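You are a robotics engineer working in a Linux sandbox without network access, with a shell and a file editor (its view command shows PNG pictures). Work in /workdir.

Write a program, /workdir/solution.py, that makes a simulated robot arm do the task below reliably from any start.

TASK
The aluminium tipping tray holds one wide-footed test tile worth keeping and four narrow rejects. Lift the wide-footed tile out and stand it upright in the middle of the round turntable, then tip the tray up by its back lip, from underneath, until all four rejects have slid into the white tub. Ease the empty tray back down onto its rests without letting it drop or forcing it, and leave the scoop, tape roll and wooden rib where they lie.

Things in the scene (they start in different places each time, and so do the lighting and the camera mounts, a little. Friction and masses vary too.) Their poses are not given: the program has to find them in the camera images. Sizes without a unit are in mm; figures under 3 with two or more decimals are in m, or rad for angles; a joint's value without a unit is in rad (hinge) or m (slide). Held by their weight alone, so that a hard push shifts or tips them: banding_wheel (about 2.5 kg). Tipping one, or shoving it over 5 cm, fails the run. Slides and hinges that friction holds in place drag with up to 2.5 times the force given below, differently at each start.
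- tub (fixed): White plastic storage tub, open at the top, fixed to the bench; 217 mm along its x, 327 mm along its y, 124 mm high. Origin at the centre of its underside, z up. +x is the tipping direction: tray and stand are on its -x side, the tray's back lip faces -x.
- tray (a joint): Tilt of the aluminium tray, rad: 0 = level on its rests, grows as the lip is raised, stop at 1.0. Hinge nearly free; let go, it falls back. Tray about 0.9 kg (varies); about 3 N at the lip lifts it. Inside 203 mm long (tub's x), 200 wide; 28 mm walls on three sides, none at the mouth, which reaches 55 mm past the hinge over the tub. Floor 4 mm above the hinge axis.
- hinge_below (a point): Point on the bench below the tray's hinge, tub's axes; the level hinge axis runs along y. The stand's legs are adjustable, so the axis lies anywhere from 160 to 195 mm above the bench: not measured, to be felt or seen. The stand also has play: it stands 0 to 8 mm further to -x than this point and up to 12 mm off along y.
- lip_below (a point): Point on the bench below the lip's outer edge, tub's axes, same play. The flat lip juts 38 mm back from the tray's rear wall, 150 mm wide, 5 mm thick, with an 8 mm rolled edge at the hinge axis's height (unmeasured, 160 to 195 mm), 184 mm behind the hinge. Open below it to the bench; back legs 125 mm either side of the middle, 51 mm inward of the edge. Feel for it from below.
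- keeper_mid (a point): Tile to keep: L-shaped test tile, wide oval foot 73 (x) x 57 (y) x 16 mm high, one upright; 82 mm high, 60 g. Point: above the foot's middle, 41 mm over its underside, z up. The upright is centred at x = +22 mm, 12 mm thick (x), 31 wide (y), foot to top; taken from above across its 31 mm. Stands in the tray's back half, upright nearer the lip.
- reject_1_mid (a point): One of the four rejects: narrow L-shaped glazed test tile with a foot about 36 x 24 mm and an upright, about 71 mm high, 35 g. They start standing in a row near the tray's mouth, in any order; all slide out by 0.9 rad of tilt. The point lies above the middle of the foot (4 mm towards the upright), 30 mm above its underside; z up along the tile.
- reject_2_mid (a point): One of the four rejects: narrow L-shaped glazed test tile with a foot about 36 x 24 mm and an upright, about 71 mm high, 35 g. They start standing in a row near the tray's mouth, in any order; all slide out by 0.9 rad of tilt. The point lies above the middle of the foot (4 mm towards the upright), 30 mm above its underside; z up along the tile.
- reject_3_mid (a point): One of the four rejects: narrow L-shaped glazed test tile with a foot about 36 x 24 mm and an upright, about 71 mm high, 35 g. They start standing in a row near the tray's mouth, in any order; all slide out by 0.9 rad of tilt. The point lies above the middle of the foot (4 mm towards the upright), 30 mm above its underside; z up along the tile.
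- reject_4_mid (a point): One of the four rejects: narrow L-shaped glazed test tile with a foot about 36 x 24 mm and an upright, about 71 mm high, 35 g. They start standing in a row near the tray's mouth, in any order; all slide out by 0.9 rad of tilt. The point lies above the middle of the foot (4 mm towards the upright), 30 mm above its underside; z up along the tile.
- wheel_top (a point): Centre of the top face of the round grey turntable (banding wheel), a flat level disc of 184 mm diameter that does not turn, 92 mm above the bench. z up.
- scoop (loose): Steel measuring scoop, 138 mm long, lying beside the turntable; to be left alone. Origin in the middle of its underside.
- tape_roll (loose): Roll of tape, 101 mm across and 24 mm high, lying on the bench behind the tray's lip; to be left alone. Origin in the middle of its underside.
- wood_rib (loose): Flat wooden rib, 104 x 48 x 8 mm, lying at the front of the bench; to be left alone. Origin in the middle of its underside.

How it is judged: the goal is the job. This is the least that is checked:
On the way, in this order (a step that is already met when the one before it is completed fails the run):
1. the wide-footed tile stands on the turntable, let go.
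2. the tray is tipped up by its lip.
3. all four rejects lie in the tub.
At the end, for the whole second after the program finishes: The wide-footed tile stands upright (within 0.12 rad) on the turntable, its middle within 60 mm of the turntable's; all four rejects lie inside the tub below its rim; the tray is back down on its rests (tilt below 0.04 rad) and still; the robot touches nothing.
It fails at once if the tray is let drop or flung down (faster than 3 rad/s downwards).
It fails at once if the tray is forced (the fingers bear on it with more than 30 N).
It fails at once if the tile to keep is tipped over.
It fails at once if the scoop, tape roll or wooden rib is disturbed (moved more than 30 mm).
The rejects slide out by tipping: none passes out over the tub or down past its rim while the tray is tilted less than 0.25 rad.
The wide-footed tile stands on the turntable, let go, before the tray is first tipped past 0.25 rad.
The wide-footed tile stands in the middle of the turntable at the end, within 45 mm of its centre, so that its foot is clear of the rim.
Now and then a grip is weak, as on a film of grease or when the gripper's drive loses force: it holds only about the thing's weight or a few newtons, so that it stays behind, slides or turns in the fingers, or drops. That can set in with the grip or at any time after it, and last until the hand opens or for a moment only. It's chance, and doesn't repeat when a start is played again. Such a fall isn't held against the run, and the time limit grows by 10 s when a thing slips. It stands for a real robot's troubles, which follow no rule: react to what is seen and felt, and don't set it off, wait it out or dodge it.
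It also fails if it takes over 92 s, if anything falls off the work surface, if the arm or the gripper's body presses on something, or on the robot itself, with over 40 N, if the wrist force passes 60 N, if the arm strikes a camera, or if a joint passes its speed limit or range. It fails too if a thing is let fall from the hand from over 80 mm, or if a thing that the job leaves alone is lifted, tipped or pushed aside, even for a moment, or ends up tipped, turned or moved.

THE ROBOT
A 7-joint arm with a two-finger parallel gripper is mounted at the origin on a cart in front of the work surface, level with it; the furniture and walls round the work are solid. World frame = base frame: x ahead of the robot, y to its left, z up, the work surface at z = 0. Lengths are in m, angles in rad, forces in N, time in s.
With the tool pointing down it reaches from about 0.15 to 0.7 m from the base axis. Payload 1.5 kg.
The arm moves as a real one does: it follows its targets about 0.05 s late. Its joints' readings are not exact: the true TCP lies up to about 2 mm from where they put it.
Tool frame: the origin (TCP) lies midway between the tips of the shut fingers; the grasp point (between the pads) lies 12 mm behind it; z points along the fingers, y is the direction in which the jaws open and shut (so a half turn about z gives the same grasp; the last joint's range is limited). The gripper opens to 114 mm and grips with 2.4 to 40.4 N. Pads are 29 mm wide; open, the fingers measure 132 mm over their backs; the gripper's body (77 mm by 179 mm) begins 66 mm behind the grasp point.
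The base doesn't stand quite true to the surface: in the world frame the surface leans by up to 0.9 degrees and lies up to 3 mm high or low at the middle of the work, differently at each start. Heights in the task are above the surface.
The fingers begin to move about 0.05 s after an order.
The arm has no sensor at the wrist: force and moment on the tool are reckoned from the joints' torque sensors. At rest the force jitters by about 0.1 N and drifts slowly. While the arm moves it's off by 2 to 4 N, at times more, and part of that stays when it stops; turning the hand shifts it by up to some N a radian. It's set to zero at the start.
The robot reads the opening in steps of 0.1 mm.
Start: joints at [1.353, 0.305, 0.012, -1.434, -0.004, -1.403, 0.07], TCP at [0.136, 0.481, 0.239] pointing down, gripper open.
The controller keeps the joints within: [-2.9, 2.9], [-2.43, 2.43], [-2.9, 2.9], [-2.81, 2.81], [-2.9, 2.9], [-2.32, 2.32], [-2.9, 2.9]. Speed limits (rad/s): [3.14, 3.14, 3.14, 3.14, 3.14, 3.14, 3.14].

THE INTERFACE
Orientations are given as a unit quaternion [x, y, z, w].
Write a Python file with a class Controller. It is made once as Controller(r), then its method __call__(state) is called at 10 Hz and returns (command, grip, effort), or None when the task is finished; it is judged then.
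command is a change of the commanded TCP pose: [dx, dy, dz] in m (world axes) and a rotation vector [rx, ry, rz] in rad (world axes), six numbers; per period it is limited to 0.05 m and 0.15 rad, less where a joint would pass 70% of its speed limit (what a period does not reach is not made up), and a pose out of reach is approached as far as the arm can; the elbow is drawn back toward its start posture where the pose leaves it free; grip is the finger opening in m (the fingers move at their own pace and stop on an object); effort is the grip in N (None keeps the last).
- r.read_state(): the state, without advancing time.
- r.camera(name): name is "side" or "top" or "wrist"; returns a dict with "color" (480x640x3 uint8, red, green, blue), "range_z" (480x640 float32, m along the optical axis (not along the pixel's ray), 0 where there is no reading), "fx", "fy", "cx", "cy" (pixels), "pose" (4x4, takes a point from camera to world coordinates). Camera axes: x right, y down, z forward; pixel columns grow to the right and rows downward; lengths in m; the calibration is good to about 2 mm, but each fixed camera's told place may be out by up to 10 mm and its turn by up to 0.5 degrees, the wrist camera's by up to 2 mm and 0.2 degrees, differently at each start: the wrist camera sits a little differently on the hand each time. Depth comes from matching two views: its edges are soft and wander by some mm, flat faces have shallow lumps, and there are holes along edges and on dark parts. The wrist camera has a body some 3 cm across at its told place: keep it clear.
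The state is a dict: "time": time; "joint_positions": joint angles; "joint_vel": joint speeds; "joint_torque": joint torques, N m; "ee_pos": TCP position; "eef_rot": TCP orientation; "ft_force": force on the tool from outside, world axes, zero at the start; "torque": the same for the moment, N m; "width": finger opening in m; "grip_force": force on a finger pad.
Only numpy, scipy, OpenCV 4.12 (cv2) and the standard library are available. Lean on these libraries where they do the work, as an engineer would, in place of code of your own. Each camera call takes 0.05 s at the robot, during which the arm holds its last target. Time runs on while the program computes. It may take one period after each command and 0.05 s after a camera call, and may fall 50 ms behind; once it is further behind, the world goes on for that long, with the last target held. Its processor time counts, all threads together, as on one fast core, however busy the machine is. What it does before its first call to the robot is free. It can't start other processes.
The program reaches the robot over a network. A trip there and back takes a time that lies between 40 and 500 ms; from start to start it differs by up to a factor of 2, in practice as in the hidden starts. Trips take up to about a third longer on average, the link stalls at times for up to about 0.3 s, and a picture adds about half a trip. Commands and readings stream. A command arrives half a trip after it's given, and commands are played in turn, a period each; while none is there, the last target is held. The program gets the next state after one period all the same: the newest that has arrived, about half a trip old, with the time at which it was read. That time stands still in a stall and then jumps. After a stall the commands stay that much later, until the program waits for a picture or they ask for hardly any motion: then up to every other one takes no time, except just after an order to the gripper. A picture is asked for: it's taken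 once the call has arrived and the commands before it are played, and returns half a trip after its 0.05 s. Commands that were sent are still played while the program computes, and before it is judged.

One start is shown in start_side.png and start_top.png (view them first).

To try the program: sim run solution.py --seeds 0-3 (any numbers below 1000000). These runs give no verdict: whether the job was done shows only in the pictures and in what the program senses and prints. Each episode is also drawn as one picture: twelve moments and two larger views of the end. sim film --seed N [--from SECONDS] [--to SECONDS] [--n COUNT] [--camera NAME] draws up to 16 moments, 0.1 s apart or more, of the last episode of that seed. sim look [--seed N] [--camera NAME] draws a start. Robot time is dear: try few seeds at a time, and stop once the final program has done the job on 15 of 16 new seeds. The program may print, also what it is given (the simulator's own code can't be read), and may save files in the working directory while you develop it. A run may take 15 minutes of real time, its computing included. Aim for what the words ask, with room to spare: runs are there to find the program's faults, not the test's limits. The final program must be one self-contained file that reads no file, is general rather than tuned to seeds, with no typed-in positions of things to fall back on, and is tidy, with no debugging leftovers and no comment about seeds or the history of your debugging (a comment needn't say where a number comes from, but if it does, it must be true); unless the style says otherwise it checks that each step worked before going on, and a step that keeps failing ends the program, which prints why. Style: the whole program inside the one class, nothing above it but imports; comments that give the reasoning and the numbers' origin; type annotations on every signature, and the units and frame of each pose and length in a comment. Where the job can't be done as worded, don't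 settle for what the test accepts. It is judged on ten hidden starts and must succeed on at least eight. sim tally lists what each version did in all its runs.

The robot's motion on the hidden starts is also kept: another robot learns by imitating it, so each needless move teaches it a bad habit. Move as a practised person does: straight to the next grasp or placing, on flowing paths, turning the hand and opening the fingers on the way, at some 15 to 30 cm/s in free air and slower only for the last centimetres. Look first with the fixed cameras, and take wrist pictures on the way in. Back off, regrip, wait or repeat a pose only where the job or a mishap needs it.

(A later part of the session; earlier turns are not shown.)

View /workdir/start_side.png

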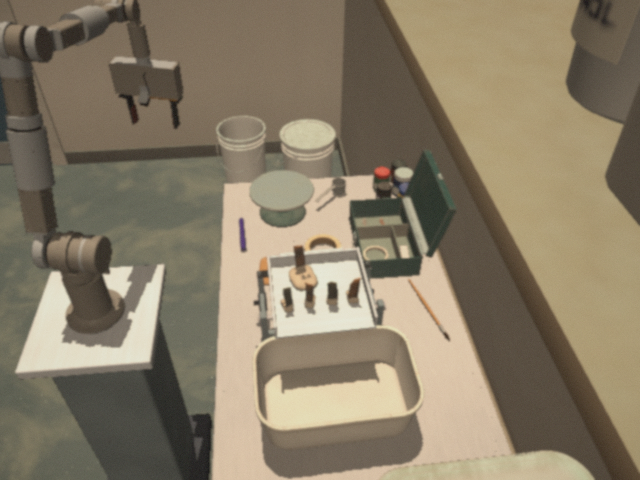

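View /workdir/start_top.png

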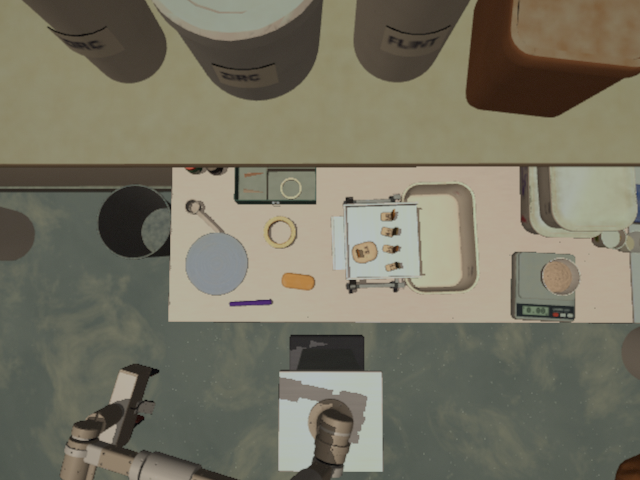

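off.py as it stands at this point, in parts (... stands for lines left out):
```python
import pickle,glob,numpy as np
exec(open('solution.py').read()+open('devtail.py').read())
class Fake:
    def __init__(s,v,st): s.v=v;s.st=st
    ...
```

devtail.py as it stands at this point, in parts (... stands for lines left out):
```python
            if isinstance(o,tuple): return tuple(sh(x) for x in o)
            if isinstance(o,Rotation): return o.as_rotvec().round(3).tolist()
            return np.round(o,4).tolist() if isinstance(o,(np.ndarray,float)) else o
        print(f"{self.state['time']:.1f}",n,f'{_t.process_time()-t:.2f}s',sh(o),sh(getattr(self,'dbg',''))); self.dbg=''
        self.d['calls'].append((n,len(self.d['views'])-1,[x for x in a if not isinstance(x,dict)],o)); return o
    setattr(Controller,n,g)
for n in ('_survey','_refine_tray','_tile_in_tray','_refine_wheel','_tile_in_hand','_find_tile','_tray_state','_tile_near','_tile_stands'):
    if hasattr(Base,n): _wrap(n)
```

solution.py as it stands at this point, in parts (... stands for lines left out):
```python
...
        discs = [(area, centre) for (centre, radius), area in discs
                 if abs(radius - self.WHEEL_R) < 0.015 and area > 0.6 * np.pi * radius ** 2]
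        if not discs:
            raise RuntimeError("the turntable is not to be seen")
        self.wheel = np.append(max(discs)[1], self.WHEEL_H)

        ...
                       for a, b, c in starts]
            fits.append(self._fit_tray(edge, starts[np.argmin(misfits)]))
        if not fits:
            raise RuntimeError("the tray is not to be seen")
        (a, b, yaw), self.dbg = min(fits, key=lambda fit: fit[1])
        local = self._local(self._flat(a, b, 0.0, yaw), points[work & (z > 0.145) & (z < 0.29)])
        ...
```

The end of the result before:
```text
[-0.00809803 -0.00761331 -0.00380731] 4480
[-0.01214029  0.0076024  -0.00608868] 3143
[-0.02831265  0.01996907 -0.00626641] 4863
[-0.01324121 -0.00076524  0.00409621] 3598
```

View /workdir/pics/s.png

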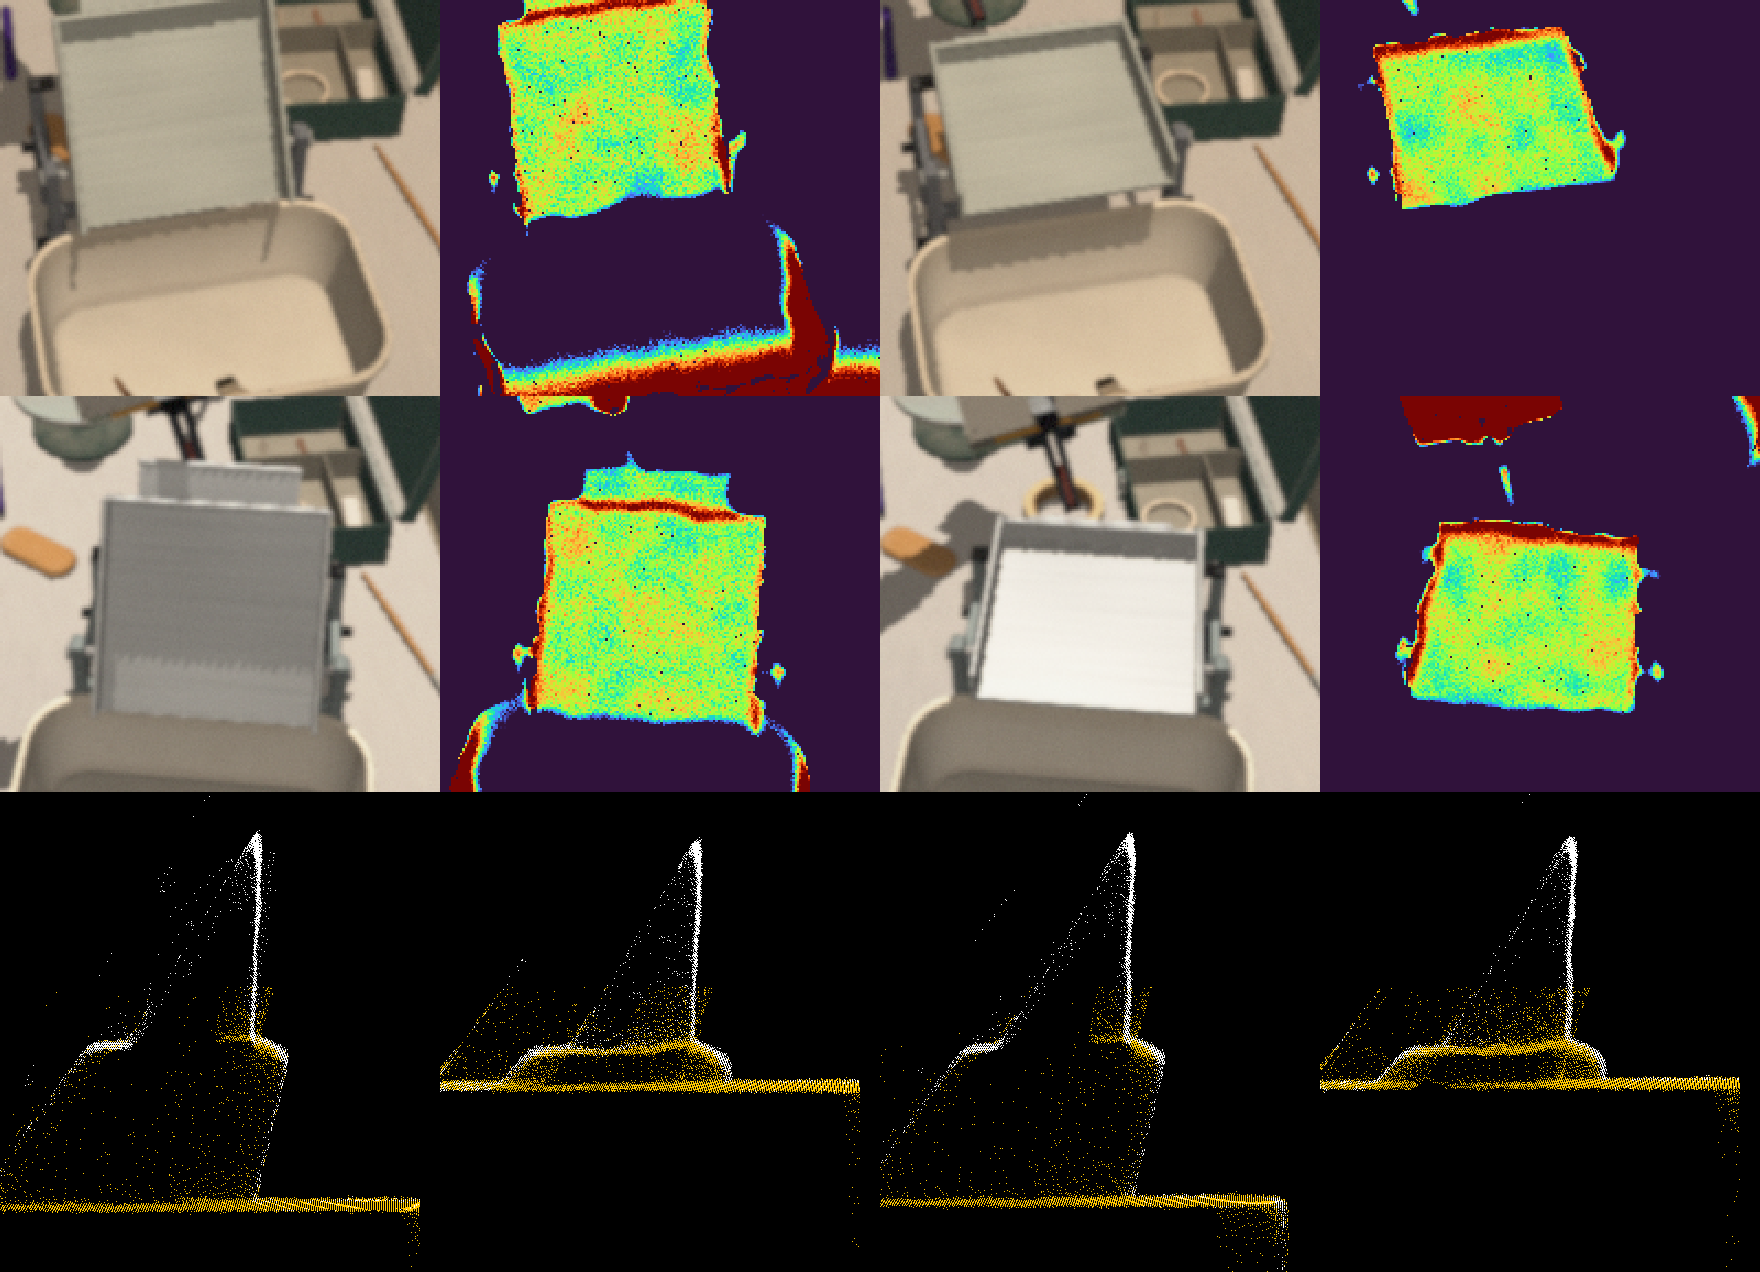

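```bash
cd /workdir; cat > solution.py <<'E'
from collections.abc import Callable, Generator
from typing import Any

import cv2
import numpy as np
from scipy.ndimage import convolve1d
from scipy.optimize import least_squares
from scipy.spatial.transform import Rotation


class Controller:
    """Stands the wide-footed tile on the turntable, then tips the rejects into the tub.

    The overhead camera gives the layout, and a wrist picture on the way in to each grasp and
    placing gives the last millimetres. The tray is tipped by the shut fingers, slid under the
    lip and carried round the hinge. The job is a generator that yields one command a period.

    Lengths are in m, angles in rad, forces in N, times in s. Points and poses are in the world
    frame unless a comment names one of these:
      tray frame: origin in the middle of the hinge axis, x towards the tub, z up;
      tile frame: origin in the middle of the foot's underside, x towards the upright, z up it;
      tool frame: origin at the TCP, z along the fingers, y along the jaws, wrist camera on +x.
    """

    Pose = tuple[np.ndarray, Rotation]  # position (m) and orientation
    Leg = tuple[np.ndarray, Rotation, float]  # TCP waypoint (m, world) and speed towards it (m/s)
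    View = dict[str, Any]  # a camera picture, with "points": each pixel's place (m, world) or NaN
    Steps = Generator[np.ndarray, None, Any]  # yields commands (m and rad, world axes)

    UP = np.array([0.0, 0.0, 1.0])
    PERIOD = 0.1  # s
    FAST, NEAR, SLOW = 0.27, 0.14, 0.04  # m/s: in free air, close to things, coming into contact
    TURN = 0.9  # rad/s, well inside the 1.5 rad/s that a command may ask for

    # The arm, fitted to its joint and TCP readings: shoulder's place (m, world), wrist to TCP (m)
    # and shoulder to wrist (m), which is 0.811 with the elbow straight and is kept short of that.
    SHOULDER, HAND, REACH = np.array([0.0, 0.0, 0.202]), 0.319, 0.792
    OPEN, AJAR = 0.114, 0.056  # m of finger opening: fully, and 12 mm clear each side of the upright
    EFFORT = 15.0  # N: ample for a 0.6 N tile, and lets it slide if it is pressed down too far

    # Sizes from the task (m).
    TILE_TOP, UPRIGHT_X = 0.082, 0.022  # tile frame
    WHEEL_RADIUS, WHEEL_HEIGHT = 0.092, 0.092
    FLOOR, LIP_ARM = 0.004, 0.184  # tray frame: floor above the hinge, rolled edge behind it

    # TCP in the tile frame (m): deep on the upright, yet 12 mm over the tray's 28 mm walls.
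    HOLD = np.array([UPRIGHT_X, 0.0, 0.040])
    # TCP above the tile's base for a wrist picture (m): the fingertips clear the upright by 40 mm.
    LOOK_HEIGHT = 0.125
    # Tilts (rad). All rejects are out by 0.9 and the stop is at 1.0: aim at the first, go
    # halfway to the second only if something is seen to have stayed.
    TIP, TIP_FURTHER = 0.9, 0.95
    PICKS = 4  # tries at moving the tile before giving up

    def __init__(self, r: Any) -> None:
        # Points 3 mm or more inside the tile (m, tile frame): no camera may see through them.
        grid = np.mgrid[-0.036:0.037:0.003, -0.027:0.028:0.003, 0.0:0.082:0.003].reshape(3, -1).T
        self.tile_core = grid[self._tile_distance(grid) < -0.003]
        self.robot = r
        self.state = r.read_state()
        self.goal = self._tcp()  # commanded TCP pose (m, world)
        self.grip = self.OPEN  # commanded opening (m)
        self.tray: Controller.Pose  # the level tray's frame (m, world), once seen
        self.wheel: np.ndarray  # middle of the turntable's top (m, world), once seen
        self.steps = self._job()

    def __call__(self, state: dict[str, Any]) -> tuple[np.ndarray, float, float] | None:
        self.state = state
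        try:
            return next(self.steps), self.grip, self.EFFORT
        except StopIteration:
            return None
        except RuntimeError as why:
            print(f"Stopped: {why}.")
            return None

    # ---------------------------------------------------------------- the job

    def _job(self) -> Steps:
        spot = self._survey(self._look("top"))
        # The hand arrives square to the tray with its camera on the lip's side, which is about
        # how it starts out and how it will tip the tray.
        yield from self._glide([self._viewpoint(spot, self._down(self.tray[1].apply([-1.0, 0.0, 0.0])))])
        view = yield from self._wrist_look()
        self._refine_tray(view)
        yield from self._move_tile(self._tile_in_tray(view, spot), view)
        yield from self._empty_tray()
        print("Done: the tile stands on the turntable, and the tray is empty and back on its rests.")

    def _move_tile(self, tile: Pose, view: View) -> Steps:
        """Takes the tile (m, world; seen in view) to the turntable, picking it up anew after a slip."""
        for _ in range(self.PICKS):
            yield from self._grasp(tile, view)
            tcp = self._tcp()
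            held = self._local(tcp, tile[0]), tcp[1].inv() * tile[1]  # m, tool frame
            arrived = yield from self._carry(tile, held)
            seen = None
            if not self._hand_empty():
                view = yield from self._wrist_look()
            if not self._hand_empty():
                if arrived:
                    self._refine_wheel(view)
                else:
                    print("The grip is weak: setting the tile back to take it again.")
                base = self.wheel if arrived else tile[0]
                yield from self._set_down(self._tile_in_hand(view, held, base[2]), base)
                view = yield from self._wrist_look()
                tcp = self._tcp()
                seen = self._tile_let_go(view, (base, tcp[1] * held[1]))
            if seen is None:
                print("The tile has slipped away: looking for it.")
                seen, view = yield from self._recover()
            tile = seen
            # Half the 45 mm and of the 0.12 rad allowed; the rest is left for measuring error.
            if np.linalg.norm(tile[0] - self.wheel) < 0.022 and self._lean(tile) < 0.06:
                return
        raise RuntimeError(f"the tile is not standing on the turntable after {self.PICKS} tries")

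    def _grasp(self, tile: Pose, view: View) -> Steps:
        """Comes down round the upright of the tile (m, world) and shuts the fingers on it."""
        hold, q = self._world(tile, self.HOLD), self._grasp_turn(tile, view)
        legs = [(hold, q, self.NEAR)]
        if self._local(tile, self.goal[0])[2] > self.TILE_TOP:
            # Line up 5 mm over the upright's top before the fingers pass it.
            legs.insert(0, (hold - (self.TILE_TOP + 0.005 - self.HOLD[2]) * q.apply(self.UP), q, 0.18))
        self.grip = self.AJAR
        yield from self._glide(legs, grip_at=(len(legs), 0.0))
        for _ in range(20):
            before = self.state["time"], self.state["width"]
            yield from self._hold(1)
            still = self.state["time"] > before[0] and abs(self.state["width"] - before[1]) < 0.001
            if self.state["width"] < 0.04 and (still or self.state["grip_force"] > 0.8 * self.EFFORT):
                return
        raise RuntimeError("the fingers do not shut on the tile's upright")

    def _carry(self, tile: Pose, held: Pose) -> Steps:
        """Carries the tile (m, world; held: the same in the tool frame) to 40 mm over the turntable.

        Returns False if it stopped short: the tile is gone, or the grip went weak while the tile
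        was still over its old place. Further on, the turntable is the safest place to make for.
        """
        start, q = self.goal
        level = self._levelling(tile) * q
        hover = self.wheel + 0.04 * self.UP - level.apply(held[0])
        # 60 mm clears the tray's walls even if the tile swings toe down in the fingers (21 mm).
        lift = start - 0.06 * q.apply(self.UP)
        lift[2] = max(lift[2], hover[2])
        legs = [(lift, q, 0.17), (hover, level, self.FAST)]
        way = (hover - lift) * [1.0, 1.0, 0.0]
        if np.linalg.norm(way) > 0.2:
            # Stay up until the foot's toe is past the wall.
            legs.insert(1, (lift + 0.12 * way / np.linalg.norm(way), level, self.FAST))

        def slipping() -> bool:
            weak = self.state["grip_force"] < 0.3 * self.EFFORT
            return self._hand_empty() or (weak and np.linalg.norm((self.goal[0] - start)[:2]) < 0.02)

        return (yield from self._glide(legs, slipping))

    def _set_down(self, tile: Pose, base: np.ndarray) -> Steps:
        """Stands the held tile (m, world) level with its foot's middle on base (m, world); lets go."""
        level = self._levelling(tile)
        p, q = base + level.apply(self.goal[0] - tile[0]), level * self.goal[1]
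        if tile[0][2] > base[2] + 0.004 or self._lean(tile) > 0.06:
            # The force reading is off by up to 4 N in motion, so the height comes from the
            # picture, and twice that force only ends the descent early.
            yield from self._glide([(p + 0.01 * self.UP, q, self.NEAR), (p, q, self.SLOW)], self._pressing(8.0))
        self.grip = self.AJAR
        yield from self._hold(3)  # the fingers move about 0.11 m/s

    def _recover(self) -> Steps:
        """Finds the tile that left the hand. Returns its pose (m, world) and the view that shows it."""
        # It falls about where the hand was when the empty fingers were noticed.
        lost_at = np.append(self._tcp()[0][:2], self.tray[0][2] + self.FLOOR)
        q = self._down(self.goal[1].apply([1.0, 0.0, 0.0]))
        rise = self.goal[0] + 0.04 * self.UP, self.goal[1], self.NEAR
        yield from self._glide([rise, self._viewpoint(lost_at, q)], grip_at=(1, self.OPEN))
        view = yield from self._wrist_look()
        tile = self._find_tile(view)
        if tile is None:
            raise RuntimeError("the tile slipped out of the hand and is not to be seen")
        if self._lean(tile) > 0.7:
            raise RuntimeError("the tile slipped out of the hand and fell over")
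        return tile, view

    def _empty_tray(self) -> Steps:
        """Goes from the tile to the lip, tips the tray until it is empty, and eases it back down."""
        p, q = self.goal
        clear = np.append(p[:2], max(p[2], self.wheel[2] + self.TILE_TOP + 0.025))
        behind = self._lip_pose(0.0, gap=0.01, back=0.055)
        # 8 mm under the lip covers the errors of camera and arm; contact is made at a creep.
        under = self._lip_pose(0.0, gap=0.008)
        legs = [(clear, q, 0.2), (*behind, self.FAST), (*under, self.NEAR), (*self._lip_pose(0.03), self.SLOW)]
        # Lifting takes 3 N, friction and reading error bring that to some 8 N; 30 N is forcing.
        jammed = self._pressing(18.0)
        free = yield from self._glide(legs + self._arc(0.03, self.TIP, 0.11), jammed, grip_at=(1, 0.0))
        trouble = "the hand met too much resistance at the tray"
        for last_chance in (False, True) if free else ():
            tilt, tiles_left = self._tray_state(self._look("side"), self._hand_tilt())
            if tilt < self.TIP - 0.15:
                trouble = "the tray did not rise with the hand"
                break
            trouble = "a reject stays in the tipped tray" if tiles_left else ""
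            if not tiles_left or last_chance:
                break
            further = self.TIP + np.clip(self.TIP_FURTHER - tilt, 0.0, 0.07)
            yield from self._glide([(*self._lip_pose(further), self.SLOW)], jammed)
            yield from self._hold(10)

        # Whatever has happened, the tray comes down on the fingers and lands at a creep.
        legs = [(*behind, self.NEAR)]
        if np.linalg.norm(self.goal[0] - self._lip_pose(self._hand_tilt())[0]) < 0.02:
            legs = self._arc(self._hand_tilt(), 0.04, 0.14) + [(*under, self.SLOW)] + legs
        yield from self._glide(legs)
        if trouble:
            raise RuntimeError(trouble)
        if abs(self._tray_state(self._look("side"), 0.0)[0]) > 0.06:  # 0.04 allowed, 0.02 of camera error
            raise RuntimeError("the tray has not come back down on its rests")

    # ---------------------------------------------------------------- hand poses

    @staticmethod
    def _down(x_axis: np.ndarray) -> Rotation:
        """The hand pointing down with its x along the level part of x_axis (world)."""
        return Rotation.from_euler("xz", [np.pi, np.arctan2(x_axis[1], x_axis[0])])

    def _viewpoint(self, spot: np.ndarray, q: Rotation) -> Leg:
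        """The leg to where the hand, turned by q, sees spot (m, world) between its fingertips."""
        return spot + q.apply([0.03, 0.0, 0.0]) + self.LOOK_HEIGHT * self.UP, q, self.FAST

    def _grasp_turn(self, tile: Pose, view: View) -> Rotation:
        """The hand's orientation for taking the tile (m, world) across its upright's width."""
        # Of the two grasps a half turn apart, take the one with the camera towards the lip's side
        # and a little outwards: that keeps the last joint inside its range.
        side = self.tray[1].apply([-1.0, 0.0, 0.0]) + 0.4 * self._radial(tile[0])
        half_turn = 0.0 if tile[1].apply([1.0, 0.0, 0.0]) @ side > 0 else np.pi
        q = tile[1] * Rotation.from_euler("xz", [np.pi, half_turn])
        # A tile that fell beside the stand may leave no room for the gripper's body (77 x 179 mm,
        # from 78 mm behind the TCP; 10 mm added). The pads hold as well with the hand leant over.
        points = view["points"][::4, ::4].reshape(-1, 3)
        points = points[self._local(self._tcp(), points)[:, 2] > 0.01]  # leaves out the hand itself
        for lean in (0.0, 0.35, -0.35, 0.7, -0.7):
            leant = q * Rotation.from_rotvec([0.0, lean, 0.0])
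            local = self._local((self._world(tile, self.HOLD), leant), points)
            if np.sum(self._box(local, (0.0, 0.0, -0.17), (0.049, 0.1, 0.1)) < 0) < 8:
                return leant
        raise RuntimeError("there is no room for the hand where the tile stands")

    def _lip_pose(self, tilt: float, gap: float = 0.0, back: float = 0.0) -> Pose:
        """TCP pose (m, world) in which the shut fingers carry the lip with the tray at tilt (rad).

        gap (m) drops the fingers away from the lip; back (m) draws them out along their length.
        """
        hinge, axes = self.tray
        ahead, left = axes.apply(np.eye(3)[:2])
        radial = self._radial(hinge - self.LIP_ARM * ahead)
        outward = left * np.sign(left @ radial)
        # Sloping down by 0.55 rad keeps wrist and camera above the things behind the tray. The
        # slope grows with the tilt and stays the steeper of the two, so that the rolled edge
        # rests on the fingers' flat side all the way.
        slope = 0.55 + 0.45 * tilt
        normal = np.sin(slope) * ahead + np.cos(slope) * self.UP
        inward = np.cos(slope) * ahead - np.sin(slope) * self.UP
        # Square behind a far tray the arm would be at full stretch, so the hand comes in from the
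        # robot's side, turned about that flat side's normal, and 25 mm to that side of the middle.
        skew = np.clip(0.2 - ahead @ radial, 0.0, 0.4)
        along = np.cos(skew) * inward + np.sin(skew) * outward
        edge = hinge + self.LIP_ARM * (np.sin(tilt) * self.UP - np.cos(tilt) * ahead)
        # 18 mm is the rolled edge's radius plus half a finger's width; the tips reach 22 mm past it.
        tcp = edge - (0.018 + gap) * normal + 0.022 * inward - 0.025 * outward - back * along
        return tcp, Rotation.from_matrix(np.column_stack([-normal, np.cross(normal, along), along]))

    def _arc(self, start: float, end: float, speed: float) -> list[Leg]:
        """Legs that take the lip from tilt start to tilt end (rad) at speed (m/s)."""
        return [(*self._lip_pose(tilt), speed) for tilt in np.linspace(start, end, 10)[1:]]

    def _hand_tilt(self) -> float:
        """The tray's tilt (rad) that goes with the commanded TCP position."""
        tilts = np.linspace(0.0, 1.0, 51)
        return float(tilts[np.argmin([np.linalg.norm(self._lip_pose(a)[0] - self.goal[0]) for a in tilts])])

    def _reachable(self, p: np.ndarray, q: Rotation) -> Rotation:
        """q, leant outwards just as far as the arm needs to put the TCP at p (m, world)."""
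        axis = np.cross(self._radial(p), self.UP)
        for lean in np.arange(0.0, 0.4, 0.01):
            leant = Rotation.from_rotvec(lean * axis) * q
            if np.linalg.norm(p - self.HAND * leant.apply(self.UP) - self.SHOULDER) < self.REACH:
                return leant
        raise RuntimeError("a pose that the job needs is out of reach")

    # ---------------------------------------------------------------- moving and feeling

    def _glide(self, legs: list[Leg], stop: Callable[[], bool] | None = None,
               grip_at: tuple[int, float] | None = None) -> Steps:
        """One flowing move through the legs' waypoints. Returns False if stop() cut it short.

        grip_at: the number of a waypoint (from 1) and the opening (m) to order on passing it.
        """
        p0, q0 = self.goal
        knots, times = [np.append(p0, np.zeros(3))], [0.0]  # position (m) and turn from q0 (rad)
        for p, q, speed in legs:
            knots.append(np.append(p, (self._reachable(p, q) * q0.inv()).as_rotvec()))
            shift, turn = np.linalg.norm((knots[-1] - knots[-2]).reshape(2, 3), axis=1)
            times.append(times[-1] + max(shift / speed, turn / self.TURN, 0.01))
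        # Averaging the straight legs over half a second rounds the corners and eases both ends.
        periods = int(np.ceil((times[-1] + 0.4) / self.PERIOD))
        clock = np.linspace(-0.2, times[-1] + 0.2, 5 * periods + 1)
        path = np.column_stack([np.interp(clock, times, column) for column in np.transpose(knots)])
        path = convolve1d(path, np.hanning(25) / np.hanning(25).sum(), axis=0, mode="nearest")
        path[-1] = knots[-1]
        step = np.zeros(6)
        for now, row in zip(clock[5::5], path[5::5]):
            if stop is not None and stop():
                yield self._advance(0.5 * step)  # brakes over a period, not with a jolt
                return False
            if grip_at is not None and now > times[grip_at[0]]:
                self.grip = grip_at[1]
            turn = Rotation.from_rotvec(row[3:]) * q0 * self.goal[1].inv()
            step = np.append(row[:3] - self.goal[0], turn.as_rotvec())
            yield self._advance(step)
        return True

    def _advance(self, step: np.ndarray) -> np.ndarray:
        """Books step (m and rad, world axes) onto the commanded pose and hands it on."""
        self.goal = self.goal[0] + step[:3], Rotation.from_rotvec(step[3:]) * self.goal[1]
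        return step

    @staticmethod
    def _hold(periods: int) -> Steps:
        for _ in range(periods):
            yield np.zeros(6)

    def _tcp(self) -> Pose:
        """The TCP's pose as last read (m, world)."""
        return np.array(self.state["ee_pos"]), Rotation.from_quat(self.state["eef_rot"])

    def _hand_empty(self) -> bool:
        return self.state["width"] < 0.018  # m; the opening reads about 0.026 on the upright

    def _pressing(self, limit: float) -> Callable[[], bool]:
        """A test of whether the force on the tool has changed by more than limit (N) from now."""
        rest = np.array(self.state["ft_force"])

        def pressing() -> bool:
            return bool(np.linalg.norm(self.state["ft_force"] - rest) > limit)

        return pressing

    # ---------------------------------------------------------------- pictures

    def _look(self, camera: str) -> View:
        view = self.robot.camera(camera)
        self.state = self.robot.read_state()
        z = np.where(view["range_z"] > 0, view["range_z"], np.nan).astype(np.float32)
        u = ((np.arange(z.shape[1]) - view["cx"]) / view["fx"]).astype(np.float32)
        v = ((np.arange(z.shape[0]) - view["cy"]) / view["fy"]).astype(np.float32)
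        return dict(view, points=cv2.transform(cv2.merge([z * u, z * v[:, None], z]), np.asarray(view["pose"])[:3]))

    def _wrist_look(self) -> Steps:
        """Returns a wrist view. The arm is at rest for it, so the commanded pose is reset to the
        one read: commands are only changes, and what the arm did not reach is not made up."""
        view = self._look("wrist")
        for _ in range(5):
            if np.linalg.norm(self._tcp()[0] - self.goal[0]) < 0.008:
                break
            yield from self._hold(1)  # the reading is stale, or the arm has yet to settle
        self.goal = self._tcp()
        return view

    def _survey(self, view: View) -> np.ndarray:
        """Finds tray and turntable from overhead. Returns where the tile stands (m, world), roughly."""
        points = view["points"]
        x, y, z = points.transpose(2, 0, 1)
        work = (x > 0.25) & (np.hypot(x, y) < 0.85)  # ahead of the cart and about within reach
        # From here on z is the height over the bench, which is free of the camera's own error.
        bench = self._plane(points[work & (np.abs(z) < 0.03)][::7])
        z -= x * bench[0] + y * bench[1] + bench[2]

        discs = []
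        for edge in self._outlines(work & (np.abs(z - self.WHEEL_HEIGHT) < 0.015), points):
            rim = np.ascontiguousarray(edge[:, :2])
            centre, radius = cv2.minEnclosingCircle(rim)
            fill = cv2.contourArea(rim) / (np.pi * radius ** 2)
            if abs(radius - self.WHEEL_RADIUS) < 0.015 and fill > 0.6:
                discs.append((fill, centre))
        if not discs:
            raise RuntimeError("the turntable is not to be seen")
        self.wheel = np.append(max(discs)[1], self.WHEEL_HEIGHT)

        # The tray is the patch of about 0.048 m2 that lies above the tub's rim. Its outline is
        # tried at every heading, the hinge 60 mm ahead of its middle; the lip tells front from back.
        raised = work & (z > 0.145) & (z < 0.29)
        fits = []
        for edge in self._outlines(raised, points):
            shape = cv2.moments(np.ascontiguousarray(edge[:, :2]))
            if 0.03 < shape["m00"] < 0.07:
                middle = np.array([shape["m10"], shape["m01"], 0.0]) / shape["m00"]
                starts = [middle + [0.06 * np.cos(a), 0.06 * np.sin(a), a] for a in np.arange(-np.pi, np.pi, 0.08)]
                misfits = [np.abs(self._tray_misfit(start, edge)).clip(0.0, 0.012).mean() for start in starts]
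                fits.append(self._fit_tray(edge, starts[np.argmin(misfits)]))
        if not fits:
            raise RuntimeError("the tray is not to be seen")
        place = fits[np.argmin([misfit for _, misfit in fits])][0]
        inside = self._local(self._flat(place, 0.0), points[raised])
        inside = inside[self._box(inside[:, :2], (-0.055, 0.0), (0.085, 0.092)) < 0]
        floor = np.percentile(inside[:, 2], 30)  # the tiles cover well under half of it
        self.tray = self._flat(place, floor - self.FLOOR)

        # The wide foot is the most raised patch of its size in the tray's back half.
        spots = np.mgrid[-0.11:-0.07:0.005, -0.07:0.071:0.005].reshape(2, -1).T  # m, tray frame
        near = np.linalg.norm(inside[None, :, :2] - spots[:, None], axis=2) < 0.028
        height = near @ (inside[:, 2] - floor).clip(0.0, 0.015) / near.sum(axis=1).clip(1)
        return self._world(self.tray, np.append(spots[np.argmax(height)], self.FLOOR))

    def _refine_tray(self, view: View) -> None:
        """Corrects the tray's pose by its floor and by the outline of its lip in a wrist view."""
        points = view["points"]
        local = self._local(self.tray, points[::3, ::3].reshape(-1, 3))
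        local = local[self._box(local, (-0.09, 0.0, self.FLOOR), (0.09, 0.08, 0.025)) < 0]
        floor = self.tray[0][2] + self._plane(local - [-0.12, 0.0, 0.0])[2]  # between tile and lip
        # Outline points higher than the floor belong to walls or to the fingers in front.
        edge = np.vstack(self._outlines(points[..., 2] > floor - 0.007, points))
        start = np.append(self.tray[0][:2], self.tray[1].as_rotvec()[2])
        edge = edge[(edge[:, 2] < floor + 0.002) & (np.abs(self._tray_misfit(start, edge)) < 0.035)]
        place, misfit = self._fit_tray(edge, start) if len(edge) > 100 else (start, np.inf)
        if misfit > 0.006:
            raise RuntimeError("the wrist camera does not find the tray's lip")
        # The overhead camera's error at the turntable is much the same as at the tray.
        self.wheel[:2] += place[:2] - start[:2]
        self.tray = self._flat(place, floor - self.FLOOR)

    def _refine_wheel(self, view: View) -> None:
        """Corrects the turntable's middle and height by its top and rim in a wrist view."""
        points = view["points"]
        radius = np.hypot(points[..., 0] - self.wheel[0], points[..., 1] - self.wheel[1])
        top = points[(radius < 0.075) & (np.abs(points[..., 2] - self.wheel[2]) < 0.015)][::5]
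        height = self._plane(top - self.wheel * [1.0, 1.0, 0.0])[2]
        rim = np.vstack(self._outlines((radius < 0.13) & (points[..., 2] > height - 0.008), points))
        rim = rim[rim[:, 2] < height + 0.002, :2]

        def misfit(centre: np.ndarray) -> np.ndarray:
            return np.linalg.norm(rim - centre, axis=1) - self.WHEEL_RADIUS

        self.wheel = np.append(least_squares(misfit, self.wheel[:2], loss="cauchy", f_scale=0.003).x, height)

    def _tile_in_tray(self, view: View, spot: np.ndarray) -> Pose:
        """The pose (m, world) of the tile standing near spot (m, world), upright towards the lip."""
        floor = self.tray[0][2] + self.FLOOR
        points = view["points"][::3, ::3].reshape(-1, 3)
        back_half = self._box(self._local(self.tray, points), (-0.095, 0.0, 0.04), (0.048, 0.094, 0.05)) < 0
        points = points[back_half & (np.linalg.norm(points[:, :2] - spot[:2], axis=1) < 0.07)]
        foot = points[np.abs(points[:, 2] - floor - 0.013) < 0.005]
        if len(foot) > 30:
            middle, heading = np.median(foot[:, :2], axis=0), self.tray[1].as_rotvec()[2] + np.pi
            starts = [self._flat(np.append(middle, heading + turn), floor) for turn in (-0.3, 0.3)]
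            tile = self._fit_tile(points, starts, [0, 1, 5], floor)
            if self._evidence(view, tile, floor) > 0:
                return tile
        raise RuntimeError("the wide-footed tile is not to be seen in the tray")

    def _tile_in_hand(self, view: View, held: Pose, floor: float) -> Pose:
        """The pose (m, world) of the held tile above a surface at height floor (m, world).

        held is its pose when gripped (m, tool frame). In a weak grip it may since have slid down
        between the pads, or swung about them until its weight hangs below (up to 0.5 rad).
        """
        tcp = self._tcp()
        gripped = self._world(tcp, held[0]), tcp[1] * held[1]
        starts = [self._shifted(gripped, np.array([0.0, 0.0, -slide, 0.0, -swing, 0.0]))
                  for slide in (0.0, 0.015, 0.03) for swing in (0.0, 0.25, 0.5)]
        tile = self._fit_tile(self._near_tile(view, gripped), starts, [0, 1, 2, 4], floor)
        # Within the picture's error, the pose in which it was gripped is the better known one.
        moved = np.linalg.norm(tile[0] - gripped[0]) > 0.006 or (tile[1] * gripped[1].inv()).magnitude() > 0.08
        return tile if moved and self._evidence(view, tile, floor) > 0 else gripped

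    def _tile_let_go(self, view: View, meant: Pose) -> Pose | None:
        """The pose (m, world) of the tile between the open fingers, if it stands about as meant."""
        floor = meant[0][2]
        start = meant[0], self._levelling(meant) * meant[1]
        tile = self._fit_tile(self._near_tile(view, start), [start], [0, 1, 5], floor)
        return tile if self._evidence(view, tile, floor) > 0 else None

    def _find_tile(self, view: View) -> Pose | None:
        """The pose (m, world) of the tile wherever and however it has come to rest in a wrist view."""
        points, colour = view["points"], view["color"].astype(np.float32)
        flat = points.reshape(-1, 3)
        local = self._local(self.tray, flat)
        floors = np.full(len(flat), np.median(flat[np.abs(flat[:, 2]) < 0.015, 2]))
        floors[self._tray_distance(local) < 0.005] = self.tray[0][2] + self.FLOOR
        floors[np.linalg.norm(flat[:, :2] - self.wheel[:2], axis=1) < self.WHEEL_RADIUS] = self.wheel[2]
        height = (flat[:, 2] - floors).reshape(points.shape[:2])
        # Clay and glaze are warm-coloured, and however the tile lies it is taller than the
        # 24 mm tape roll. The hand's red pads are behind the TCP.
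        ahead = (self._local(self._tcp(), flat)[:, 2] > 0.01).reshape(height.shape)
        warm = colour[..., 0] > 1.3 * colour[..., 2]
        tall = (ahead & warm & (height > 0.032) & (height < 0.115)).astype(np.uint8)
        count, labels = cv2.connectedComponents(cv2.morphologyEx(tall, cv2.MORPH_OPEN, np.ones((3, 3), np.uint8)))
        # Upright, on its back, on its face and on either side: the tilts follow from its sizes.
        rests = Rotation.from_rotvec([[0, 0, 0], [0, 1.7, 0], [0, -2.24, 0], [1.77, 0, 0], [-1.77, 0, 0]])
        best, most = None, 0.0
        for label in np.argsort(-np.bincount(labels.ravel())[1:count])[:6] + 1:
            part = labels.ravel() == label
            seed, floor = np.median(flat[part], axis=0), float(np.median(floors[part]))
            around = (np.linalg.norm(flat[:, :2] - seed[:2], axis=1) < 0.075) & (warm & ahead).ravel()
            near = flat[around & (flat[:, 2] > floor + 0.006) & (flat[:, 2] < floor + 0.115)]
            if len(near) < 200:
                continue
            near = near[::len(near) // 200]
            for rest in rests:
                starts = []
                for heading in np.arange(0.0, 2 * np.pi, np.pi / 6):
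                    q = Rotation.from_rotvec(heading * self.UP) * rest
                    core = q.apply(self.tile_core)
                    lowest = core[:, 2].min() - 0.003
                    top = core[core[:, 2] > lowest + 0.032].mean(axis=0)
                    starts.append((np.append(seed[:2] - top[:2], floor - lowest), q))
                tile = self._fit_tile(near, starts, list(range(6)), floor)
                evidence = self._evidence(view, tile, floor)
                if evidence > most:
                    best, most = tile, evidence
        return best

    def _tray_state(self, view: View, expected: float) -> tuple[float, bool]:
        """The tray's tilt (rad; 0 if no floor is seen near the expected one), and whether a tile is in it."""
        frame = self.tray[0], self.tray[1] * Rotation.from_rotvec([0.0, expected, 0.0])
        local, colour = self._local(frame, view["points"].reshape(-1, 3)), view["color"].reshape(-1, 3)
        inside = self._box(local, (-0.05, 0.0, 0.02), (0.095, 0.11, 0.06)) < 0  # m, tilted tray's frame
        local, colour = local[inside], colour[inside].astype(float)
        middle = self._box(local, (-0.05, 0.0, 0.0), (0.075, 0.07, 0.035)) < 0
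        if middle.sum() < 1500:  # the floor's middle fills 3000 pixels or more
            return (0.0 if expected else np.inf), False
        plane = self._plane(local[middle])
        # The side camera's depth is lumpy by 5 mm, so a tile must also be warmer in colour than
        # the bare aluminium. Shadows leave that ratio alone.
        proud = local[:, 2] - local[:, :2] @ plane[:2] - plane[2] > 0.004
        warmth = (colour[:, 0] - colour[:, 2]) / (colour.sum(axis=1) + 30.0)
        return expected - float(np.arctan(plane[0])), bool(np.sum(proud & (warmth > np.median(warmth) + 0.04)) > 25)

    # ---------------------------------------------------------------- fitting shapes

    def _tray_distance(self, local: np.ndarray) -> np.ndarray:
        """Signed distance (m) of points (m, tray frame) from the outline of pan and lip, in plan."""
        pan = self._box(local[:, :2], (-0.0475, 0.0), (0.1025, 0.102))
        return np.minimum(pan, self._box(local[:, :2], (-0.094, 0.0), (0.094, 0.075)))

    def _tray_misfit(self, place: np.ndarray, edge: np.ndarray) -> np.ndarray:
        """Distances (m) of edge points (m, world) from the tray's outline at place (x, y, heading)."""
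        return self._tray_distance(self._local(self._flat(place, 0.0), edge))

    def _fit_tray(self, edge: np.ndarray, place: np.ndarray) -> tuple[np.ndarray, float]:
        """The place (x, y in m, heading in rad, world) that best fits edge, and the median misfit (m)."""
        for scale in (0.008, 0.002):  # m: first pulled in from afar, then deaf to the stand's parts
            fit = least_squares(self._tray_misfit, place, args=(edge,), loss="cauchy", f_scale=scale,
                                x_scale=[1.0, 1.0, 8.0], ftol=1e-4, max_nfev=25)
            place = fit.x
        return place, float(np.median(np.abs(fit.fun)))

    def _tile_distance(self, local: np.ndarray) -> np.ndarray:
        """Signed distance (m) of points (m, tile frame) from the tile's surface.

        The sizes are the task's, but in depth pictures most of the foot's top is 13 mm high.
        """
        oval = self._box(local[:, :2], (0.0, 0.0), (0.0115, 0.0035)) - 0.025
        section = np.column_stack([np.maximum(oval + 0.02, 0.0), local[:, 2]])
        foot = self._box(section, (0.0, 0.0065), (0.016, 0.0025)) - 0.004  # edges rounded by 4 mm
        return np.minimum(foot, self._box(local, (self.UPRIGHT_X, 0.0, 0.041), (0.006, 0.0155, 0.041)))

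    def _near_tile(self, view: View, tile: Pose) -> np.ndarray:
        """A wrist view's points (m, world) round the tile (m, world), without those on the fingers."""
        points = view["points"][::3, ::3].reshape(-1, 3)
        points = points[self._box(self._local(tile, points), (0.0, 0.0, 0.02), (0.06, 0.042, 0.07)) < 0]
        tool = self._local(self._tcp(), points)
        return points[(tool[:, 2] > 0.006) | (np.abs(tool[:, 1]) < self.state["width"] / 2 - 0.004)]

    def _shifted(self, tile: Pose, change: np.ndarray) -> Pose:
        """tile (m, world) after a shift (m) and a turn (rad) in its own axes, about the place it is held."""
        q = tile[1] * Rotation.from_rotvec(change[3:])
        return self._world(tile, self.HOLD + change[:3]) - q.apply(self.HOLD), q

    def _fit_tile(self, points: np.ndarray, starts: list[Pose], free: list[int], floor: float) -> Pose:
        """The tile's pose (m, world) that puts points (m, world) on it or on the surface at height floor.

        The two likeliest starts are refined; free picks from shift x, y, z and turn x, y, z.
        """
        above = np.abs(points[:, 2] - floor)
        axes = np.eye(6)[free]

        def misfit(x: np.ndarray, local: np.ndarray) -> np.ndarray:
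            change = x @ axes
            moved = (local - self.HOLD - change[:3]) @ cv2.Rodrigues(change[3:])[0] + self.HOLD
            return np.minimum(self._tile_distance(moved), above)

        if len(points) < 30:
            return starts[0]
        zero, clouds = np.zeros(len(free)), [self._local(start, points) for start in starts]
        likeliest = np.argsort([np.abs(misfit(zero, cloud)).clip(0.0, 0.01).mean() for cloud in clouds])[:2]
        fits = [least_squares(misfit, zero, args=(clouds[i],), loss="cauchy", f_scale=0.002,
                              x_scale=axes @ [0.01, 0.01, 0.01, 0.3, 0.3, 0.3], ftol=1e-3, max_nfev=20)
                for i in likeliest]
        best = np.argmin([fit.cost for fit in fits])
        return self._shifted(starts[likeliest[best]], fits[best].x @ axes)

    def _evidence(self, view: View, tile: Pose, floor: float) -> float:
        """How well a wrist view bears out the tile (m, world) over a surface at height floor (m).

        The result is the area (m2) of its surface that is seen; 0 if that is under 4 cm2, or if
        the camera sees through where more than a tenth of the tile should be.
        """
        camera = view["pose"][:3, 3], Rotation.from_matrix(view["pose"][:3, :3])
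        x, y, z = self._local(camera, self._world(tile, self.tile_core)).T
        rows = np.rint(view["fy"] * y / z + view["cy"]).astype(int).clip(0, view["range_z"].shape[0] - 1)
        columns = np.rint(view["fx"] * x / z + view["cx"]).astype(int).clip(0, view["range_z"].shape[1] - 1)
        through = np.mean(view["range_z"][rows, columns] > z + 0.006)
        points = view["points"][rows.min():rows.max() + 1:2, columns.min():columns.max() + 1:2].reshape(-1, 3)
        on_tile = np.abs(self._tile_distance(self._local(tile, points[points[:, 2] > floor + 0.006]))) < 0.003
        area = float(on_tile.sum() * (2 * z.mean() / view["fx"]) ** 2)
        self.dbg = getattr(self, 'dbg', ()) + ((round(area * 1e4, 1), round(through, 3)),)
        return area if area > 4e-4 and through < 0.1 else 0.0

    @staticmethod
    def _plane(points: np.ndarray) -> np.ndarray:
        """(a, b, c) of the nearly level plane z = a x + b y + c that most points (m, any frame) lie on."""
        if len(points) < 100:
            raise RuntimeError("a surface is missing from where it was expected in a picture")
        basis = np.column_stack([points[:, :2], np.ones(len(points))])
        plane = np.array([0.0, 0.0, np.median(points[:, 2])])
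        for band in (0.012, 0.006, 0.004, 0.003):
            near = np.abs(basis @ plane - points[:, 2]) < band
            plane = np.linalg.lstsq(basis[near], points[near, 2], rcond=None)[0]
        return plane

    @staticmethod
    def _outlines(mask: np.ndarray, points: np.ndarray) -> list[np.ndarray]:
        """The points (m, world) along the outline of each sizeable patch in a picture's mask."""
        mask = cv2.morphologyEx(mask.astype(np.uint8), cv2.MORPH_OPEN, np.ones((3, 3), np.uint8))
        contours = cv2.findContours(mask, cv2.RETR_EXTERNAL, cv2.CHAIN_APPROX_NONE)[0]
        return [points[c[:, 0, 1], c[:, 0, 0]] for c in contours if len(c) > 80]

    # ---------------------------------------------------------------- geometry

    @staticmethod
    def _box(points: np.ndarray, middle: tuple[float, ...], half: tuple[float, ...]) -> np.ndarray:
        """Signed distance (m) of points from a box with that middle and half sizes (m, their frame)."""
        beyond = np.abs(points - middle) - half
        return np.linalg.norm(np.maximum(beyond, 0.0), axis=1) + np.minimum(beyond.max(axis=1), 0.0)

    @staticmethod
    def _world(frame: Pose, points: np.ndarray) -> np.ndarray:
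        """points (m, in frame) in the world."""
        return frame[0] + frame[1].apply(points)

    @staticmethod
    def _local(frame: Pose, points: np.ndarray) -> np.ndarray:
        """points (m, world) in frame."""
        return (points - frame[0]) @ frame[1].as_matrix()

    @staticmethod
    def _flat(place: np.ndarray, z: float) -> Pose:
        """The level pose at place (x, y in m, heading in rad) and height z (m), in the world."""
        return np.append(place[:2], z), Rotation.from_rotvec([0.0, 0.0, place[2]])

    @staticmethod
    def _radial(point: np.ndarray) -> np.ndarray:
        """The level unit vector from the base axis towards point (m, world)."""
        return np.append(point[:2] / np.linalg.norm(point[:2]), 0.0)

    def _levelling(self, tile: Pose) -> Rotation:
        """The least turn (world axes) that stands the tile upright."""
        return Rotation.align_vectors(self.UP, tile[1].apply(self.UP))[0]

    def _lean(self, tile: Pose) -> float:
        """The tile's angle from upright (rad)."""
        return float(self._levelling(tile).magnitude())
E
sed -i "s/self.dbg=''/self.dbg=()/; s/'_tile_near','_tile_stands'/'_tile_let_go','_grasp_turn'/; s/getattr(self,'dbg','')/getattr(self,'dbg',())/" devtail.py
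cat > off.py <<'E'
import pickle,glob,numpy as np,sys
exec(open('solution.py').read()+open('devtail.py').read())
class Fake:
    def __init__(s,st): s.st=st
    def read_state(s): return s.st
    def camera(s,n): return s.v
def look(c,v,st): c.robot.r.v=v;c.robot.r.st=st;return c._look('x')
if __name__=='__main__':
  for f in sorted(glob.glob('data/g*')):
    d=pickle.load(open(f,'rb'));c=Controller(Fake(d['s']));sp=c._survey(look(c,d['top'],d['s']));c._tray_state(look(c,d['side'],d['s']),0.);c._tray_state(look(c,d['side'],d['s']),0.9)
  for f in sorted(glob.glob('data/r_*'))[:3]:
    print(f);d=pickle.load(open(f,'rb'));V=d['views'];c=Controller(Fake(d['log'][0]));L=lambda i:look(c,V[i][1],V[i][2])
    sp=c._survey(L(0));v=L(1);c._refine_tray(v);t=c._tile_in_tray(v,sp);c._grasp_turn(t,v);c._find_tile(v)
    if len(V)<7: c._find_tile(L(2));continue
    s=[s for s in d['log'] if s['grip_force']>10][0];tcp=s['ee_pos'],Rotation.from_quat(s['eef_rot']);held=c._local(tcp,t[0]),tcp[1].inv()*t[1]
    v=L(2);c._refine_wheel(v);c._tile_in_hand(v,held,c.wheel[2])
    for ch in([0,0,.02,0,0,0],[0,0,.01,0,.4,0]): c._tile_in_hand(v,c._shifted(held,np.array(ch)),c.wheel[2])
    v=L(3);c._tile_let_go(v,(c.wheel,c._tcp()[1]*held[1]));c._tray_state(L(4),.89);c._tray_state(L(6),0.)
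E
OPENBLAS_NUM_THREADS=1 python3 off.py
```

```text
0.0 _survey 0.06s [0.6723, -0.1259, 0.1826] ()
0.0 _tray_state 0.03s (0.0283, True) ()
0.0 _tray_state 0.03s (0.8391, True) ()
0.0 _survey 0.03s [0.6207, -0.1087, 0.1681] ()
0.0 _tray_state 0.04s (0.0382, True) ()
0.0 _tray_state 0.03s (0.7742, True) ()
0.0 _survey 0.04s [0.4752, -0.0188, 0.1908] ()
0.0 _tray_state 0.03s (0.0217, True) ()
0.0 _tray_state 0.03s (0.8059, True) ()
0.0 _survey 0.04s [0.4954, -0.1094, 0.1816] ()
0.0 _tray_state 0.03s (0.0197, True) ()
0.0 _tray_state 0.03s (0.7879, True) ()
data/r_1799214874.608_1271.pkl
0.2 _survey 0.04s [0.6723, -0.1259, 0.1826] ()
4.0 _refine_tray 0.02s None ()
4.0 _tile_in_tray 0.04s ([0.6633, -0.131, 0.1888], [0.0, 0.0, 0.997]) ((24.2, 0.071),)
4.0 _grasp_turn 0.00s [2.76, 1.501, 0.0] ()
4.0 _find_tile 0.82s ([0.6619, -0.1295, 0.1873], [0.026, -0.018, 0.711]) ((26.7, 0.069), (17.3, 0.259), (4.7, 0.719), (15.1, 0.573), (11.6, 0.876), (13.9, 0.236), (14.9, 0.34), (6.2, 0.478), (13.7, 0.433), (9.4, 0.577), (13.7, 0.253), (16.8, 0.178), (9.3, 0.419), (14.9, 0.635), (10.6, 0.446), (10.0, 0.586), (6.4, 0.889), (5.5, 0.852), (11.0, 0.363), (10.5, 0.675), (6.9, 0.564), (10.5, 0.355), (9.0, 0.581), (6.9, 0.535), (9.5, 0.705), (7.5, 0.332), (10.7, 0.367), (9.2, 0.378), (9.3, 0.284), (9.9, 0.673))
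8.0 _find_tile 0.41s ([0.6628, -0.1326, 0.1876], [-0.021, -0.013, 1.081]) ((22.8, 0.065), (15.2, 0.275), (7.1, 0.47), (11.7, 0.312), (15.0, 0.789), (10.5, 0.247), (13.2, 0.379), (6.1, 0.722), (11.4, 0.63), (12.0, 0.52), (8.1, 0.566), (7.0, 0.727), (9.1, 0.798), (11.8, 0.595), (10.8, 0.597))
data/r_1799214878.029_1272.pkl
0.2 _survey 0.07s [0.4752, -0.0188, 0.1908] ()
3.3 _refine_tray 0.01s None ()
3.3 _tile_in_tray 0.04s ([0.4802, -0.0376, 0.193], [0.0, 0.0, 1.679]) ((25.3, 0.06),)
3.3 _grasp_turn 0.00s [2.098, 2.338, 0.0] ()
3.3 _find_tile 0.81s ([0.4809, -0.0371, 0.1928], [0.052, 0.038, 1.65]) ((22.7, 0.429), (31.6, 0.658), (21.4, 0.355), (34.1, 0.422), (33.2, 0.428), (24.8, 0.533), (18.0, 0.651), (23.5, 0.488), (24.2, 0.722), (17.9, 0.516), (15.6, 0.523), (19.2, 0.656), (19.2, 0.584), (17.5, 0.638), (19.3, 0.351), (25.6, 0.068), (14.4, 0.276), (13.5, 0.278), (10.8, 0.82), (16.5, 0.759), (16.4, 0.842), (21.1, 0.295), (21.0, 0.283), (19.7, 0.252), (21.7, 0.801), (15.0, 0.254), (8.8, 0.584), (8.7, 0.583), (12.4, 0.538), (8.9, 0.586))
7.9 _refine_wheel 0.01s None ()
7.9 _tile_in_hand 0.03s ([0.4694, 0.3381, 0.1322], [0.003, 0.002, 1.68]) ()
7.9 _tile_in_hand 0.02s ([0.4717, 0.3381, 0.1333], [0.002, 0.003, 1.68]) ((17.7, 0.027),)
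7.9 _tile_in_hand 0.03s ([0.471, 0.3244, 0.154], [-0.332, 0.303, 1.656]) ((14.9, 0.189),)
9.5 _tile_let_go 0.02s ([0.4743, 0.3384, 0.0932], [-0.0, -0.0, 1.704]) ((22.2, 0.06),)
14.0 _tray_state 0.03s (0.8981, False) ()
17.0 _tray_state 0.03s (0.0121, False) ()
data/r_1799214878.467_1275.pkl
0.2 _survey 0.04s [0.6207, -0.1087, 0.1681] ()
3.7 _refine_tray 0.02s None ()
3.7 _tile_in_tray 0.03s ([0.6057, -0.1159, 0.1677], [0.0, 0.0, 1.075]) ((24.9, 0.051),)
3.7 _grasp_turn 0.00s [2.699, 1.608, 0.0] ()
3.7 _find_tile 0.87s ([0.6077, -0.1159, 0.1663], [0.053, 0.001, 1.056]) ((16.1, 0.409), (21.3, 0.804), (13.9, 0.327), (23.7, 0.586), (23.2, 0.269), (26.8, 0.071), (15.6, 0.257), (13.9, 0.315), (16.4, 0.752), (12.1, 0.904), (8.8, 0.293), (11.5, 0.239), (8.5, 0.315), (11.6, 0.236), (12.0, 0.411), (12.9, 0.266), (14.8, 0.433), (7.1, 0.636), (10.8, 0.575), (12.6, 0.449), (8.6, 0.27), (7.4, 0.808), (10.3, 0.49), (11.8, 0.535), (9.7, 0.551), (10.9, 0.32), (9.7, 0.558), (11.5, 0.472), (10.1, 0.668), (8.9, 0.565))
8.4 _refine_wheel 0.01s None ()
8.4 _tile_in_hand 0.03s ([0.4914, 0.3441, 0.1316], [-0.0, -0.003, 1.074]) ()
8.4 _tile_in_hand 0.02s ([0.492, 0.3443, 0.1325], [0.005, -0.011, 1.074]) ((17.8, 0.028),)
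8.4 _tile_in_hand 0.03s ([0.4848, 0.3319, 0.1533], [-0.215, 0.358, 1.059]) ((14.6, 0.186),)
9.9 _tile_let_go 0.02s ([0.4742, 0.3406, 0.0939], [0.0, -0.0, 1.061]) ((22.1, 0.083),)
14.5 _tray_state 0.03s (0.9183, False) ()
17.3 _tray_state 0.03s (0.0132, False) ()
```

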